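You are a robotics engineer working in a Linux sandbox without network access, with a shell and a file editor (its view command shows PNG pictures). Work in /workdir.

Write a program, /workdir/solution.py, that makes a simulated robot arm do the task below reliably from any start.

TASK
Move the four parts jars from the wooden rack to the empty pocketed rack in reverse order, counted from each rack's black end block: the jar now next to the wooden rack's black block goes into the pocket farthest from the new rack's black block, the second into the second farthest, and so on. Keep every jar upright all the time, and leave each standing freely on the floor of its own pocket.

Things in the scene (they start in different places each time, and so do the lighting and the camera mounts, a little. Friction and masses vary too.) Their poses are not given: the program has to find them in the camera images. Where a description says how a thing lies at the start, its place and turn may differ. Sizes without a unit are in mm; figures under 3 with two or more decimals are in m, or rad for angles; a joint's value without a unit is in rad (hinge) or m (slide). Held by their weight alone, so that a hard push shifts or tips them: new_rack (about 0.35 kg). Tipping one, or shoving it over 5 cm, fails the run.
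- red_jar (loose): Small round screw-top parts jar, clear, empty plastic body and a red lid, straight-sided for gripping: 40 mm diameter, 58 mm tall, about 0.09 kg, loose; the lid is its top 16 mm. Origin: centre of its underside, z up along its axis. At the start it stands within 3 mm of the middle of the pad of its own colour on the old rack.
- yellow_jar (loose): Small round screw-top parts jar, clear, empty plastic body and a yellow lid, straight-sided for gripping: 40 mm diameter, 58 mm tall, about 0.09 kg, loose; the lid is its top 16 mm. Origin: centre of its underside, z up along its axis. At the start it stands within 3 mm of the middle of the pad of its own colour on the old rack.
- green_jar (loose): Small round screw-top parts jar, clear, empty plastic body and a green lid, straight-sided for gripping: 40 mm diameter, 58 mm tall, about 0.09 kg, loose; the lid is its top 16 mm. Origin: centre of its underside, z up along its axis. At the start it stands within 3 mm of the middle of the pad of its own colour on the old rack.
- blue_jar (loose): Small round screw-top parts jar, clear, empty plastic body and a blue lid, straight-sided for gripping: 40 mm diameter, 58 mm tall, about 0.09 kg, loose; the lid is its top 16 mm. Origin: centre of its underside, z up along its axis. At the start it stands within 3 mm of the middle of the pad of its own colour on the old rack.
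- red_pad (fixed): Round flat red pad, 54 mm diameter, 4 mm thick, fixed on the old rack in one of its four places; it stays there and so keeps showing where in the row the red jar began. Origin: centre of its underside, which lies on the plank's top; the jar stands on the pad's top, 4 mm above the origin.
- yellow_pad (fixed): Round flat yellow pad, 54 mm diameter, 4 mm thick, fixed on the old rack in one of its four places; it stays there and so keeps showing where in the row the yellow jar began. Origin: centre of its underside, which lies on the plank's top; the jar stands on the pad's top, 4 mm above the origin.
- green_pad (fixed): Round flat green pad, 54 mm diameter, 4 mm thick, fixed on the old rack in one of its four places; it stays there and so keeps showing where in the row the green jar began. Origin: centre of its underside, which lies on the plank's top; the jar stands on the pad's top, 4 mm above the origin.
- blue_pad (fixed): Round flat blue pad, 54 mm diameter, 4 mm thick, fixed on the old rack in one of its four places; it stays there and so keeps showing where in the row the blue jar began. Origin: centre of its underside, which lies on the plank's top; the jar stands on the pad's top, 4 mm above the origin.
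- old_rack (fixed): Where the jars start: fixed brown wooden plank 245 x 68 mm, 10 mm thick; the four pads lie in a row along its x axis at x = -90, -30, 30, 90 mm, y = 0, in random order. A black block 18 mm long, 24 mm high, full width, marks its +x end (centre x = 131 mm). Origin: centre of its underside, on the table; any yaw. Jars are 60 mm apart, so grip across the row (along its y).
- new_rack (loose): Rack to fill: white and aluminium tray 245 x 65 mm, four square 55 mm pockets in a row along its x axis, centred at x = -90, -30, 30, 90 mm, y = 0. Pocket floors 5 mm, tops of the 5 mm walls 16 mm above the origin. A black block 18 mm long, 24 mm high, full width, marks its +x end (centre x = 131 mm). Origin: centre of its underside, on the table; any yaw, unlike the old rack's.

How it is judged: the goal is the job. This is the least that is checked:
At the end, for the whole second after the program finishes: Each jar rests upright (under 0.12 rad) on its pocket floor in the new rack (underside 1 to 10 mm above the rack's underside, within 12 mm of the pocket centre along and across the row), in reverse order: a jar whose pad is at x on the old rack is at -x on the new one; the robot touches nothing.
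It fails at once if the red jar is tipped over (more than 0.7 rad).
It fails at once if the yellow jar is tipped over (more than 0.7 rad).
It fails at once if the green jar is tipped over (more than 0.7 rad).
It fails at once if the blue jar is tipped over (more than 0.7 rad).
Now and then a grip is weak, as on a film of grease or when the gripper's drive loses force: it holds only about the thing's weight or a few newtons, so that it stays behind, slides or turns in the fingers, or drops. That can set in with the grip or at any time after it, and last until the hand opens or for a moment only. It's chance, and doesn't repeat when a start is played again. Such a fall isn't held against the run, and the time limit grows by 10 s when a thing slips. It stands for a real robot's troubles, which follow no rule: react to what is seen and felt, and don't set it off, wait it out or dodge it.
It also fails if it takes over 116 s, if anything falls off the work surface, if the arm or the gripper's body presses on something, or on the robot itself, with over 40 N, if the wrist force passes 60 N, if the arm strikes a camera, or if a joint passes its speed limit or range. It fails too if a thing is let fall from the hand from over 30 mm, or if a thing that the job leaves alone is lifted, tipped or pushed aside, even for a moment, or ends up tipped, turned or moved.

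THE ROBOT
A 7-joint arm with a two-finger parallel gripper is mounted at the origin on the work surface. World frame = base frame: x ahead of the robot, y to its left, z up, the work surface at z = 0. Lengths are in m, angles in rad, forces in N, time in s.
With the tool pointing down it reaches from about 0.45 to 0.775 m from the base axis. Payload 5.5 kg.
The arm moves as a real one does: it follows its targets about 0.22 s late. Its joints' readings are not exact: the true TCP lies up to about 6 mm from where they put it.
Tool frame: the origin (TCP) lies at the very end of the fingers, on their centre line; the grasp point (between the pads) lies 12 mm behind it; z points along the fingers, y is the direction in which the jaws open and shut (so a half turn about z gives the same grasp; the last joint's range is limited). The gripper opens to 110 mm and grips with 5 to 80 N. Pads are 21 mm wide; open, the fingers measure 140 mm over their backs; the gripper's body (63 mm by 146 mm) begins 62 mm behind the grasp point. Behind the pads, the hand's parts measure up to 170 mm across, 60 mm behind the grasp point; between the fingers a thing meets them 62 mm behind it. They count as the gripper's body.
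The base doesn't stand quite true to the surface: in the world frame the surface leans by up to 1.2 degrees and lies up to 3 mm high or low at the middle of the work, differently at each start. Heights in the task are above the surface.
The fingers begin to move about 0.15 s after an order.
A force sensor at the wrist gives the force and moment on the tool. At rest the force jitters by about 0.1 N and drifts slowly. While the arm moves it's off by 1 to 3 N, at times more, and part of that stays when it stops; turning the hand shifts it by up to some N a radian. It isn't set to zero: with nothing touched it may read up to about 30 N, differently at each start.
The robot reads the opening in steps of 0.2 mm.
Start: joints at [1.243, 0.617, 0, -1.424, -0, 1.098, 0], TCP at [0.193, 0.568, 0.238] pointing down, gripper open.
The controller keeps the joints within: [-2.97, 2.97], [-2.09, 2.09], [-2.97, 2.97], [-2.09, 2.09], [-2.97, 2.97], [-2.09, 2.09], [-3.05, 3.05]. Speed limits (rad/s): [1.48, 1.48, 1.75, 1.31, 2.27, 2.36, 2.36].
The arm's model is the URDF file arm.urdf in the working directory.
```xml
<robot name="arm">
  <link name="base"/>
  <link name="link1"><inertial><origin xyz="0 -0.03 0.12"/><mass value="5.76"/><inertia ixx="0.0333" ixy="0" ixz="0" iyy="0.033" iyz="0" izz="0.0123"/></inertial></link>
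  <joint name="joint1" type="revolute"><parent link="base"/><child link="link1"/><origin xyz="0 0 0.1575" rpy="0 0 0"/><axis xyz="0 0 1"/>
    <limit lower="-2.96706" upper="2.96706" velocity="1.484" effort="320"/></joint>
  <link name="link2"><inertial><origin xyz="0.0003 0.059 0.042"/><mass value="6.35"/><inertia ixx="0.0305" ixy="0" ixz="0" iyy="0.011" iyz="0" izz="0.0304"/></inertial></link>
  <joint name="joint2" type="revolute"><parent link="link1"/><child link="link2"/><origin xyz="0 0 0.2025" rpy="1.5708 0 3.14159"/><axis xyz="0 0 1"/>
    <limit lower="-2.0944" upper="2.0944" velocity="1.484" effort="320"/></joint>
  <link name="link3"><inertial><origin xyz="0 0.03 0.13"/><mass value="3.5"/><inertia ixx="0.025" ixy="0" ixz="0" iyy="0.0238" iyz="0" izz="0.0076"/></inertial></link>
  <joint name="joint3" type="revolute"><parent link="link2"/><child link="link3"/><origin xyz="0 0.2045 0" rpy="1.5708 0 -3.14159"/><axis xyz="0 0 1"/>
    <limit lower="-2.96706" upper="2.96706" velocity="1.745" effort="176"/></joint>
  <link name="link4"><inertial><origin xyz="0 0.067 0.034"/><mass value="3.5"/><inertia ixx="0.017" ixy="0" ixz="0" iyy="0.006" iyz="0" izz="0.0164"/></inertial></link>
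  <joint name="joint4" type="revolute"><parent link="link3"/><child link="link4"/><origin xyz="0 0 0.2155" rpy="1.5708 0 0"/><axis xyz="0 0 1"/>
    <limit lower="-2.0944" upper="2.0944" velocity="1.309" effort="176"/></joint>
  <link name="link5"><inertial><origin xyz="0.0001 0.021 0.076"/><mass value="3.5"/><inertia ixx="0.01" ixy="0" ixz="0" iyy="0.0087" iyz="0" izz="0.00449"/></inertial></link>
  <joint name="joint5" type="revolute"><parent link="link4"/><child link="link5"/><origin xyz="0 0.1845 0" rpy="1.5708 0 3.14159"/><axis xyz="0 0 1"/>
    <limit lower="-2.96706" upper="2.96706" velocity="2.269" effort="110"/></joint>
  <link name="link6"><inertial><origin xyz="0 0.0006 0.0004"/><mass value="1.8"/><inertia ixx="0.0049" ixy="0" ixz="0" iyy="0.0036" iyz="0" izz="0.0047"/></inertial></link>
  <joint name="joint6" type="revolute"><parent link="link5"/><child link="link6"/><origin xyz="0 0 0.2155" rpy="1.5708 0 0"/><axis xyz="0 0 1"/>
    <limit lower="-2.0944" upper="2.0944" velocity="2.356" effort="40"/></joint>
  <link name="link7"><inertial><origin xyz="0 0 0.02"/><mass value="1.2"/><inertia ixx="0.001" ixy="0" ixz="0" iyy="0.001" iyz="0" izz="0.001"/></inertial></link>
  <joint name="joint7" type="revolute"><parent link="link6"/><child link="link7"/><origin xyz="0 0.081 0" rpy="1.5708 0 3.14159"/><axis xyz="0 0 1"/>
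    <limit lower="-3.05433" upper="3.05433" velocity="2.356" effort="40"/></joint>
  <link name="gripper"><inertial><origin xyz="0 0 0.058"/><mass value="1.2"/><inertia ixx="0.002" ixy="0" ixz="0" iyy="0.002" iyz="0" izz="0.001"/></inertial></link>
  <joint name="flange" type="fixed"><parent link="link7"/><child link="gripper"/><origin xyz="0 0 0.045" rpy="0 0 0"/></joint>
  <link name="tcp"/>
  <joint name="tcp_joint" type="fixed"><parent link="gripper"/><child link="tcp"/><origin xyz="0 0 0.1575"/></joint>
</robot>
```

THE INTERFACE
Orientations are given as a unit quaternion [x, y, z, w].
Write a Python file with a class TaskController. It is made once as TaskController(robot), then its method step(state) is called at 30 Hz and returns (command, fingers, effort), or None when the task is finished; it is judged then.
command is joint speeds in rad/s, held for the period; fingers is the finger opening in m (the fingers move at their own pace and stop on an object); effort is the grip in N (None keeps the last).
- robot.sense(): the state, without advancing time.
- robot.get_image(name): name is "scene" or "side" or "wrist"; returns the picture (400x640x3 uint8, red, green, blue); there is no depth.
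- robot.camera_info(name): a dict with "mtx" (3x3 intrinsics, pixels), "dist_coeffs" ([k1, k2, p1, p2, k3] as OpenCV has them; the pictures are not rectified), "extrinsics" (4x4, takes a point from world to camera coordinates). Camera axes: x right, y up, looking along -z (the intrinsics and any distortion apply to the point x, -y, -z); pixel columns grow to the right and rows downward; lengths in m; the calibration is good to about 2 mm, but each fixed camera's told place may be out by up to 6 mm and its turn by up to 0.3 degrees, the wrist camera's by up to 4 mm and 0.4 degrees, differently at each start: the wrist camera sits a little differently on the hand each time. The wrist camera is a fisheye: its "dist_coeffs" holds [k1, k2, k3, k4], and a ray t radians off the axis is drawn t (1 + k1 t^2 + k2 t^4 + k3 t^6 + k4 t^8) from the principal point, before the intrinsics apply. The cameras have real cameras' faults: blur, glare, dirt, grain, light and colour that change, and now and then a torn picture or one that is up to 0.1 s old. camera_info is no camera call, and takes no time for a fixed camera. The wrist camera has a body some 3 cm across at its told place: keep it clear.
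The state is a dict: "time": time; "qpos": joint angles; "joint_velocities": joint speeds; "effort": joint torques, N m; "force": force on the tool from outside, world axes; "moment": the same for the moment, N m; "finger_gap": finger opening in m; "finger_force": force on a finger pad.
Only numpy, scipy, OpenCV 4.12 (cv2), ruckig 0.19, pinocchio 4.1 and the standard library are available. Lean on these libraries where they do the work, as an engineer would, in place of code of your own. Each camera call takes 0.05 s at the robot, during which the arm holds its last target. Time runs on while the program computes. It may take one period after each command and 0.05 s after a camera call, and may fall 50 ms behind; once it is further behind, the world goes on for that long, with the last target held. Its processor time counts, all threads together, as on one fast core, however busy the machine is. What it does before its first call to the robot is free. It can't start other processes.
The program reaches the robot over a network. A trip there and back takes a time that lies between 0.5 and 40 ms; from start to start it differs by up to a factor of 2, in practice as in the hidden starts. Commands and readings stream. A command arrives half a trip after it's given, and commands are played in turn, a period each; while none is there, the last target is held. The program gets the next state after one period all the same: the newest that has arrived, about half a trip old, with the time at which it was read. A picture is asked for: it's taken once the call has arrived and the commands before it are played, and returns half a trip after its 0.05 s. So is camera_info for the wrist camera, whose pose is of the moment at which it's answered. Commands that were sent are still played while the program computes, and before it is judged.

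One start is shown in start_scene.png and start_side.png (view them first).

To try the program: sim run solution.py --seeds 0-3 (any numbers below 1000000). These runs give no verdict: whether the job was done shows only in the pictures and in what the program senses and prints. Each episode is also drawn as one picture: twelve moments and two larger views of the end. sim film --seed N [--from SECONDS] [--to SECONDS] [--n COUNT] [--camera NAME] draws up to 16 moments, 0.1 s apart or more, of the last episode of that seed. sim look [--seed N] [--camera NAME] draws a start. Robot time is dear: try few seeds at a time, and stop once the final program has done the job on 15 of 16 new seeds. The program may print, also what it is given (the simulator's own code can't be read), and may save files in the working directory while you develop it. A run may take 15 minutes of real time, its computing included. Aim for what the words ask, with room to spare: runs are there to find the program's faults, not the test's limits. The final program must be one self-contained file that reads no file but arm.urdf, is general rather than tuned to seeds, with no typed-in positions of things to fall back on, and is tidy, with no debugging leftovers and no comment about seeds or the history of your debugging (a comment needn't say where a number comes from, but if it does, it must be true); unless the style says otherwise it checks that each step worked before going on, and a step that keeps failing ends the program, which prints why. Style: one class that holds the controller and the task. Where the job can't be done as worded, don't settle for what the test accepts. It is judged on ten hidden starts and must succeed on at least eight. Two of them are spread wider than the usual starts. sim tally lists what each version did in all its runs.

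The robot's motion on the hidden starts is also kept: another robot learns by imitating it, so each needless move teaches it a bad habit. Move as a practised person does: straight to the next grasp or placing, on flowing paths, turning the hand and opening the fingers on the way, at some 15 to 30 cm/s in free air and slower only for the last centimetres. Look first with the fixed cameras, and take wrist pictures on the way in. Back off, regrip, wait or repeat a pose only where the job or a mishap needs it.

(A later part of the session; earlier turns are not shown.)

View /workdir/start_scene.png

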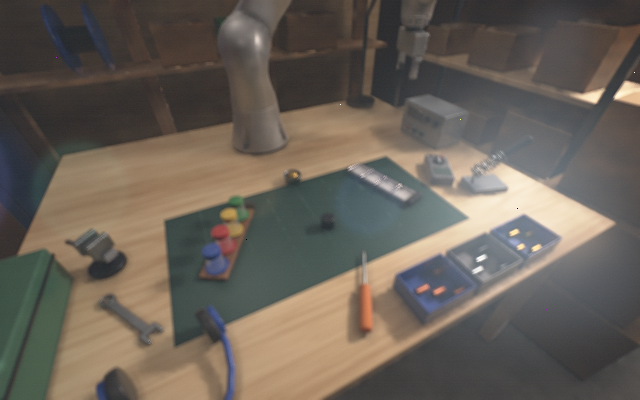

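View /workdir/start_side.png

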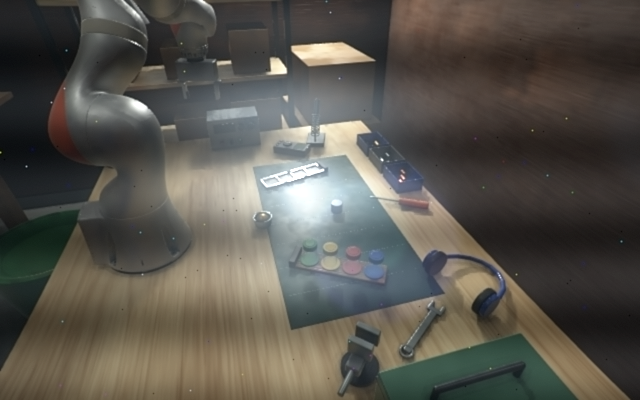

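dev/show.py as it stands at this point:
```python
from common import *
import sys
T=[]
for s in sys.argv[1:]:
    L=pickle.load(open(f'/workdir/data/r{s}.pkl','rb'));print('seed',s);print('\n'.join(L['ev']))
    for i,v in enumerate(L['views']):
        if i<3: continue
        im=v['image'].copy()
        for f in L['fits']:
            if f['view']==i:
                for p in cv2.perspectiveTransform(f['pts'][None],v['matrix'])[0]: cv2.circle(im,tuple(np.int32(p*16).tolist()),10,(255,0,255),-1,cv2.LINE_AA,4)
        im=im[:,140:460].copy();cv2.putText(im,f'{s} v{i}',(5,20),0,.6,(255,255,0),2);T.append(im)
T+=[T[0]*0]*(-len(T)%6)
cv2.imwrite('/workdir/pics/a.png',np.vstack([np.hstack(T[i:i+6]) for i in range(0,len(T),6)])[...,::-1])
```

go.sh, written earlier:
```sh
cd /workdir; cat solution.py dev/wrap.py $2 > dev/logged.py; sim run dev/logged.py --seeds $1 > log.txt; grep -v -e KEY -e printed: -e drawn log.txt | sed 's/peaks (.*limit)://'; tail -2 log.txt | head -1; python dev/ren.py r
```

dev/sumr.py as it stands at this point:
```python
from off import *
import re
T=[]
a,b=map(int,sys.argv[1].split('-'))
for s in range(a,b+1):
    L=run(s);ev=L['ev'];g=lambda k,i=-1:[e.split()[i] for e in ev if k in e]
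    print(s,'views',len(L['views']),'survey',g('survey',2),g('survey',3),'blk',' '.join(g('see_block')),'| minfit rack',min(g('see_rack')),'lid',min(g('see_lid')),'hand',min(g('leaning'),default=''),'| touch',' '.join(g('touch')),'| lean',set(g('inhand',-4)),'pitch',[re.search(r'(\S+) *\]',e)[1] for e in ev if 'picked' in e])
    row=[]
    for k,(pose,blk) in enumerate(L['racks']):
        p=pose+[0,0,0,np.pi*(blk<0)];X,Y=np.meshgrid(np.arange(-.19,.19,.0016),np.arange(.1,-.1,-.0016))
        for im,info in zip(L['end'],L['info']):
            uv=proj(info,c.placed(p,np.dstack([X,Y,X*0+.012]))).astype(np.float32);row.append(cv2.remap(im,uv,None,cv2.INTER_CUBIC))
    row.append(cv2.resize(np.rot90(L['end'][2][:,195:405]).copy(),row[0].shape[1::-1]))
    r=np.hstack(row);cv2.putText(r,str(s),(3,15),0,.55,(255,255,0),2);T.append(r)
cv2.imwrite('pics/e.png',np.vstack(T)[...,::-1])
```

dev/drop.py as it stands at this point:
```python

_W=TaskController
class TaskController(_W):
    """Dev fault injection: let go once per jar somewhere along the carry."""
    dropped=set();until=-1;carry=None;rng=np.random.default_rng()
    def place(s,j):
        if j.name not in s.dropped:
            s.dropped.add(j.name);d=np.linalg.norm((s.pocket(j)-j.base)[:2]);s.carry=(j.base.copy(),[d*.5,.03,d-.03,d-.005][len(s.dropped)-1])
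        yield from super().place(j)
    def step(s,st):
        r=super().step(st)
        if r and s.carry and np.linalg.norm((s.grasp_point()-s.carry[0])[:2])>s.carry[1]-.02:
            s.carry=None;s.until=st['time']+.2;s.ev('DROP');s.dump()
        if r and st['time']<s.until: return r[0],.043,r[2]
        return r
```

```bash
cd /workdir; for s in 0 10 18 28; do bash dev/go.sh $s; python dev/sumr.py $s-$s; cp pics/e.png pics/e$s.png; done; python -c "
import cv2,numpy as np
cv2.imwrite('pics/e.png',np.vstack([cv2.imread(f'pics/e{s}.png') for s in(0,10,18,28)]))"
sed -i 's/\[d\*.5,.03,d-.03,d-.005\]/[d*.25,d*.35,.02,d*.5]/' dev/drop.py; bash dev/go.sh 26 dev/drop.py;  python dev/show.py 26 | grep -v see_
```

View /workdir/pics/e.png

View /workdir/pics/a.png

```text
seed 0: ran (43.18 s, 4.64 s of it while the program computed)
   {'wrist_N': 18.21, 'joint_speed': 0.64}
    The yellow jar is not where it should be; looking for it.
    The yellow jar is not where it should be; looking for it.
    The yellow jar is not where it should be; looking for it.
    The yellow jar is not where it should be; looking for it.
    Stopped: the yellow jar is not in its pocket after 4 tries
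1 run
seed 0 drawn, picture: /workdir/pics/film_54_0.png
0 views 37 survey ['-0.33'] ['0.13'] blk 0.58 0.19 0.15 | minfit rack 0.44 lid 0.15 hand 0.32 | touch -3.7 -1.2 | lean {'0.00', '-0.00'} pitch ['0.', '-0.', '12.', '15.', '15.']
seed 10: stopped at 6.48 s: the force at the wrist passed 60 N (6.48 s, 0.15 s of it while the program computed)
   {'wrist_N': 64.41, 'joint_speed': 0.31}
    The grip is weak; gripping again.
1 run
seed 10 drawn, picture: /workdir/pics/film_55_10.png
10 views 18 survey ['-0.34'] ['0.01'] blk 0.39 0.47 0.25 | minfit rack 0.57 lid 0.37 hand 0.47 | touch 0.7 -1.3 -1.8 1.1 | lean {'0.00', '-0.00'} pitch ['0.', '0.', '0.', '-0.']
seed 18: ran (43.13 s, 0.72 s of it while the program computed)
   {'wrist_N': 19.85, 'joint_speed': 0.36}
    The blue jar is not where it should be; looking for it.
    The blue jar is not where it should be; looking for it.
    All four jars stand in their pockets.
1 run
seed 18 drawn, picture: /workdir/pics/film_56_18.png
18 views 22 survey ['-0.36'] ['0.38'] blk 0.11 0.19 0.56 0.36 | minfit rack 0.46 lid 0.25 hand 0.37 | touch 2.1 -0.1 -1.5 0.3 | lean {'-0.00', '0.00'} pitch ['18.', '0.', '3.', '3.', '3.', '18.']
seed 28: ran (36.16 s, 0.76 s of it while the program computed)
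   {'wrist_N': 21.38, 'joint_speed': 0.36}
    The green jar is not where it should be; looking for it.
    All four jars stand in their pockets.
1 run
seed 28 drawn, picture: /workdir/pics/film_57_28.png
28 views 19 survey ['-0.08'] ['0.58'] blk 0.19 | minfit rack 0.46 lid 0.26 hand 0.29 | touch -1.4 -0.4 0.3 0.5 | lean {'-0.00', '0.00'} pitch ['6.', '-0.', '-0.', '0.', '0.']
seed 26: stopped at 19.19 s: the force at the wrist passed 60 N (19.19 s, 0.56 s of it while the program computed)
   {'wrist_N': 66.46, 'joint_speed': 0.3}
    The green jar is not where it should be; looking for it.
    The grip is weak; gripping again.
1 run
seed 26 drawn, picture: /workdir/pics/film_58_26.png
seed 26
0.00 v0 calibrate_wrist_camera 168 [ 4.1 -0.3 -1.9  0. ] [ 4.1 -0.3 -1.9  0. ] 0.57
0.00 survey 0.40 -0.63 ['yellow', 'red', 'blue', 'green']
0.00 pick green
4.47 picked True [43.8  0. ] 0.0397 10.0
5.37 DROP
5.80 LOST [602.  106.1 134.1]
7.17 v5 search True [596.4 137.   -3.6] [12.4 21.4 96.9]
7.44 v6 search True [596.4 136.6  -3.6] [12.4 21.4 96.9]
```

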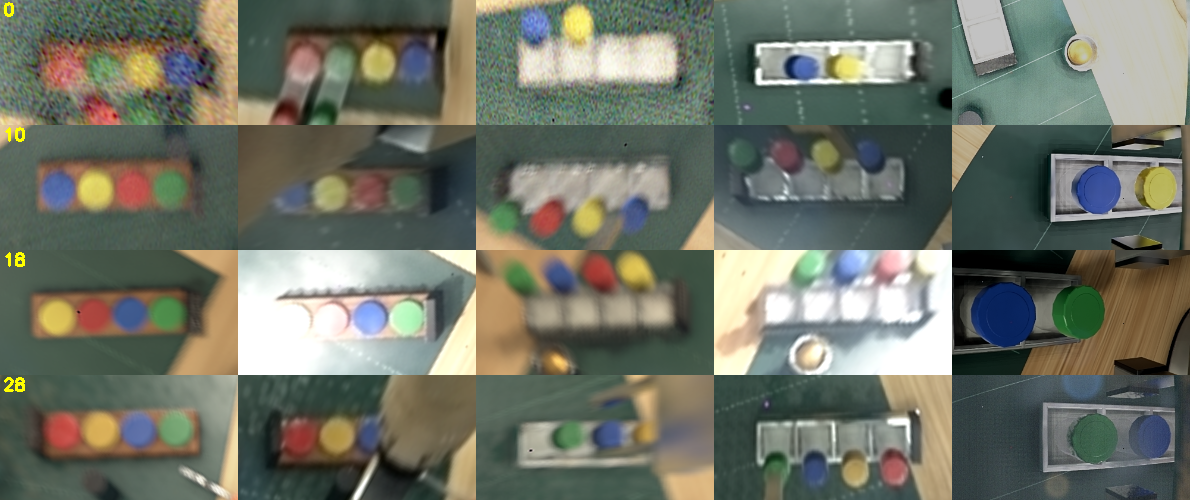

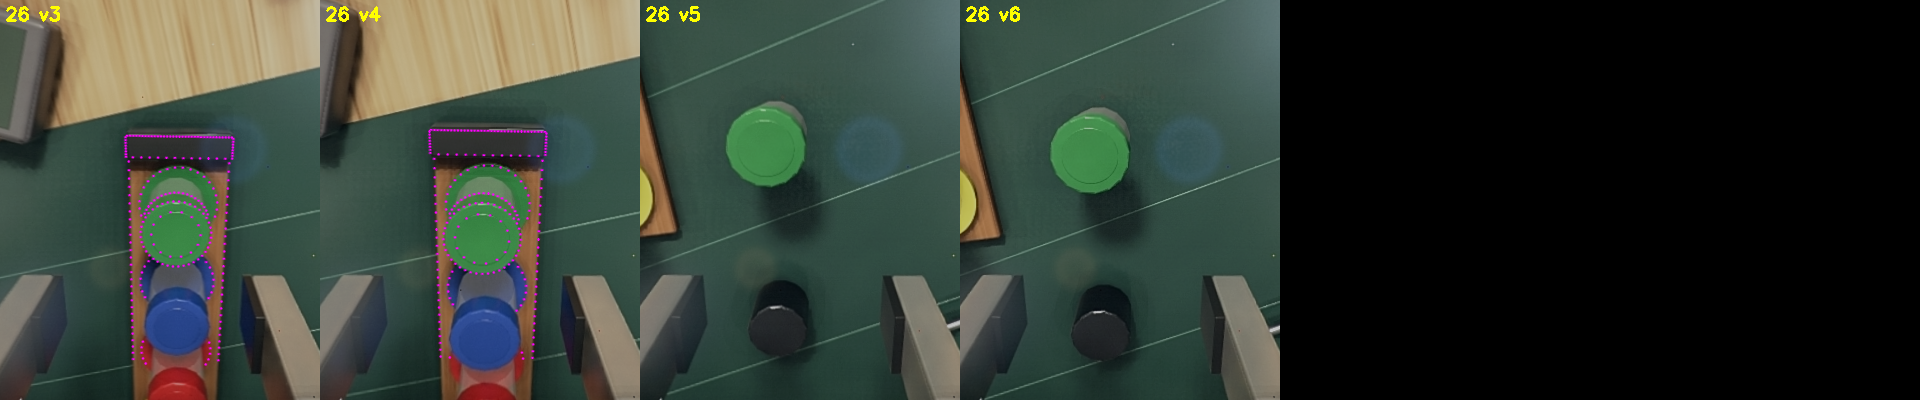

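```bash
cd /workdir; python dev/show.py 0 | sed -n 1,45p; python -c "
import cv2;cv2.imwrite('pics/b.png',cv2.imread('pics/a.png')[:1200])";  python dev/show.py 28 18 | grep -v see_rack
```

View /workdir/pics/b.png

View /workdir/pics/a.png

```text
seed 0
0.00 v0 calibrate_wrist_camera 168 [ 3.3 -2.5 -2.   0. ] [ 3.3 -2.5 -2.   0. ] 0.52
0.00 survey -0.33 0.13 ['blue', 'yellow', 'green', 'red']
0.00 pick blue
2.23 v3 see_rack 102 [488.3 287.7   5.5  78. ] [  5.7 -12.2   3.1  -9.1] 0.65
2.23 v3 see_block 51 [487.7 287.2   5.5  78. ] [-0.6 -0.5  0.   0. ] 0.58
2.23 v3 see_lid [395.9 280.2  19.5] [-2.6 -0.5  0. ] 0.43
2.83 v4 see_rack 91 [488.5 289.2   5.5  85.6] [0.3 1.5 0.  7.6] 0.65
2.83 v4 see_lid [396.4 281.2  19.5] [-2.4 -0.2  0. ] 0.38
4.40 picked True [-30.4   0. ] 0.0399 10.0
7.07 v5 leaning [ 465.6 -232.7   98.5] [0.  1.4 6.8] 0.47
7.07 v5 see_rack 140 [ 474.7 -157.8    3.1 1419.2] [  2.6  -1.2   2.1 -37.4] 0.44
7.07 v5 see_block 49 [ 474.6 -156.5    3.1 1419.2] [-0.   1.3 -0.   0. ] 0.19
7.07 inhand [ 1.4 -0.  41.2] -0.00 inf -1.00 1.04
7.42 v6 leaning [ 462.2 -244.7   77.3] [0.2 1.1 7.2] 0.48
7.42 v6 see_rack 124 [ 474.8 -156.7    2.8 1422.6] [ 0.1  1.  -0.3  3.5] 0.44
7.42 v6 see_block 49 [ 475.9 -155.8    2.8 1422.6] [1.1 0.9 0.  0. ] 0.15
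7.42 inhand [ 1.1  0.  40.8] 0.00 1.1 -1.00 1.55
8.78 touch True -3.7
9.02 v7 see_lid [ 462.1 -245.6    3. ] [ 0.6  0.2 -4.7] 0.41
9.02 pick yellow
12.42 v8 see_rack 132 [488.2 290.4   7.2  91. ] [-0.3  1.2  1.7  5.4] 0.57
12.42 v8 see_lid [457.2 287.6  21.2] [-1.1 -0.   0. ] 0.29
13.85 picked True [-27.  -0.] 0.0399 10.0
16.45 v9 leaning [ 471.7 -184.5   85.4] [-0.2  0.1  7.5] 0.32
16.45 v9 see_rack 185 [ 474.2 -156.3    2.8 1422.6] [-0.5  0.5  0.   0. ] 0.44
16.45 inhand [ 0.1 -0.2 40.5] -0.00 0.7 -1.00 1.55
17.48 touch True -1.2
17.71 v10 see_lid [ 470.3 -185.9    5.9] [ 0.5  0.1 -1.8] 0.15
17.71 v11 see_lid [ 470.2 -186.6    7.6] [ 0.4 -0.7 -0.2] 0.15
17.71 LOST [ 470.1 -186.    44.3]
18.89 v12 search False [ 469.8 -185.9    7.8] [  0.   0. 100.]
19.23 v13 search False [ 469.8 -185.9    7.8] [  0.   0. 100.]
19.53 v14 search False [ 469.8 -185.9    7.8] [  0.   0. 100.]
21.02 v15 search True [377.1  18.5  16.9] [ -0.  -47.9  87.8]
21.32 v16 search True [376.8  18.6  17.5] [ -0.  -47.9  87.8]
21.32 pick yellow
22.98 v17 see_lid [386.1  23.7  18.4] [9.3 5.1 0.9] 0.27
23.58 v18 see_lid [390.5  22.5  18. ] [ 4.4 -1.2 -0.4] 0.25
23.98 v19 see_lid [391.1  22.9  17.8] [ 0.7  0.4 -0.2] 0.24
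25.55 picked False [-22.2  12. ] 0.0005 0.0
25.55 LOST [391.1   3.7  52.9]
26.72 v20 search True [369.6  11.4  15. ] [ 21.4 -12.4  96.9]
27.16 v21 search True [358.9   2.4  25.2] [47.9  0.  87.8]
27.50 v22 search True [359.4   2.5  26.3] [47.9  0.  87.8]
seed 28
0.00 v0 calibrate_wrist_camera 168 [-0.5  0.5  1.   0. ] [-0.5  0.5  1.   0. ] 0.44
0.00 survey -0.08 0.58 ['red', 'yellow', 'blue', 'green']
0.00 pick red
3.24 v3 see_block 51 [581.5  96.7   2.8 176. ] [0.1 0.3 0.  0. ] 0.19
3.24 v3 see_lid [492.2  79.   16.8] [-0.5 -1.6  0. ] 0.43
3.90 v4 see_lid [492.6  80.   16.5] [-0.6 -1.6  0. ] 0.44
5.43 picked True [1.1 6. ] 0.0399 10.0
7.07 v5 leaning [ 371.6 -166.4   95.4] [-0.7  0.5  6.9] 0.34
7.07 inhand [-3.5  0.3 41. ] -0.00 inf 0.11 0.58
7.68 v6 leaning [ 361.8 -179.5   55.7] [-1.2  0.7  6.5] 0.29
7.68 inhand [-3.   0.2 41.4] 0.00 1.7 0.11 0.58
8.85 touch True -1.4
9.05 v7 see_lid [ 363.6 -181.1    4.9] [ 0.4 -0.2 -0.5] 0.26
9.05 pick yellow
11.45 v8 see_lid [548.9  95.6  17.8] [-3.3  1.5  0. ] 0.43
12.84 picked True [ 0.8 -0. ] 0.0399 10.0
14.78 v9 leaning [ 421.1 -198.9   74.5] [-1.1  0.5  2.4] 0.33
14.78 inhand [ 1.2  0.2 45.6] -0.00 1.1 0.11 0.58
15.79 touch True -0.4
15.99 v10 see_lid [ 419.8 -199.5    4.8] [-0.2 -0.1 -0.3] 0.34
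15.99 pick blue
18.46 v11 see_lid [608.9 107.4  19. ] [-2.   1.6  0. ] 0.34
19.85 picked True [ 0.6 -0. ] 0.0399 10.0
21.88 v12 leaning [ 477.6 -217.2   79.5] [-1.1  0.7  6.2] 0.34
21.88 inhand [ 1.2  0.3 41.8] -0.00 0.9 0.11 0.58
22.93 touch True 0.3
23.13 v13 see_lid [ 476.5 -218.5    5.1] [-0.7 -0.1 -0.5] 0.34
23.13 pick green
25.70 v14 see_lid [669.1 116.1  19.5] [-0.7 -1.5  0. ] 0.26
27.09 picked True [0.9 0. ] 0.0397 10.0
27.29 LOST [669.2 115.8  93. ]
28.49 v15 search True [667.9 116.9  15.8] [  0.   0. 100.]
28.49 pick green
28.93 v16 see_lid [668.8 116.   18.7] [-0.6 -1.4  0. ] 0.34
30.52 picked True [0.9 0. ] 0.0399 10.0
32.62 v17 leaning [ 536.  -236.1   83.2] [0.3 0.1 9. ] 0.30
32.62 inhand [-0.3  0.2 39. ] -0.00 2.2 0.11 0.58
33.55 touch True 0.5
33.75 v18 see_lid [ 533.1 -236.6    7. ] [-0.9  0.1 -0.8] 0.32
seed 18
0.00 v0 calibrate_wrist_camera 168 [ 3.2 -1.7 -3.4  0. ] [ 3.2 -1.7 -3.4  0. ] 0.54
0.00 survey -0.36 0.38 ['green', 'blue', 'red', 'yellow']
0.00 pick yellow
4.59 v3 see_block 51 [ 494.4 -259.5    1.9  494.6] [ 0.5 -0.6 -0.   0. ] 0.11
4.59 v3 see_lid [ 572.5 -217.7   15.9] [-0.6 -1.5  0. ] 0.44
5.26 v4 see_block 51 [ 493.8 -257.3    2.5  500.3] [-1.6  0.7  0.   0. ] 0.19
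5.26 v4 see_lid [ 573.7 -216.2   16.5] [-0.7 -1.3  0. ] 0.47
6.82 picked True [43.9 18. ] 0.0399 10.0
8.72 v5 leaning [515.7 135.   97.1] [-0.3 -0.2  8.4] 0.38
8.72 v5 see_block 49 [431.   90.2  -0.1 468.5] [1.5 1.1 0.  0. ] 0.56
8.72 inhand [-11.9   0.   37.8] -0.00 inf -1.32 1.02
9.44 v6 leaning [509.7 132.1  56.6] [-0.4 -0.1  8.4] 0.37
9.44 v6 see_block 49 [429.4  89.9   0.3 456.4] [ 1.6  1.5 -0.   0. ] 0.36
9.44 inhand [-11.9   0.1  37.8] 0.00 2.1 -1.32 1.59
10.41 touch True 2.1
10.64 v7 see_lid [508.4 128.4   7.8] [-0.2  0.3  2.6] 0.25
10.64 pick red
13.41 v8 see_lid [ 521.3 -243.4   15.3] [-0.6 -0.3  0. ] 0.45
14.88 picked True [53.6  0. ] 0.0397 10.0
16.91 v9 leaning [455.8  99.7  79.5] [-0.3 -0.2  7.4] 0.44
16.91 inhand [ 0.4 -0.  40.6] -0.00 6.3 -1.32 1.59
17.42 v10 leaning [457.5 102.9  40.9] [-0.5 -0.3  7. ] 0.42
17.42 inhand [ 0.6 -0.1 41. ] 0.00 2.5 -1.32 1.59
18.53 touch True -0.1
18.77 v11 see_lid [460.5 104.6   5.2] [-0.2  0.1 -0.2] 0.41
18.77 pick blue
21.43 v12 see_lid [ 469.8 -273.4   14.1] [ 0.2 -0.7  0. ] 0.50
22.90 picked True [57.5  3. ] 0.0397 10.0
23.13 LOST [ 470.1 -273.    92.1]
24.43 v13 search True [ 468.1 -273.9   10.1] [  0.   0. 100.]
24.43 pick blue
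24.74 v14 see_lid [ 469.7 -272.8   13.8] [ 0.2 -0.7  0. ] 0.51
26.37 picked True [57.5  3. ] 0.0397 10.0
26.63 LOST [ 470.3 -271.8   97.9]
28.03 v15 search True [ 472.1 -269.    10.1] [  0.   0. 100.]
28.03 pick blue
28.03 v16 see_lid [ 473.6 -268.1   13.5] [4.2 4.1 0. ] 0.48
29.97 picked True [56.9  3. ] 0.0397 10.0
32.00 v17 leaning [407.4  75.2  77.1] [-1.3 -0.8  7. ] 0.45
32.00 inhand [-0.6 -0.1 41. ] -0.00 1.9 -1.32 1.59
33.13 touch True -1.5
33.37 v18 see_lid [406.3  76.9   4.2] [ 0.4  0.6 -0.3] 0.42
33.37 pick green
35.93 v19 see_lid [ 416.3 -303.8   14. ] [-1.  -0.6  0. ] 0.49
37.36 picked True [56.8 18. ] 0.0399 10.0
39.42 v20 leaning [352.1  47.1  71.4] [-1.5 -1.   6.4] 0.41
39.42 inhand [-11.1  -0.2  40.1] -0.00 2.6 -1.32 1.59
40.49 touch True 0.3
40.73 v21 see_lid [352.5  48.8   4.3] [1.  1.1 1.5] 0.39
```

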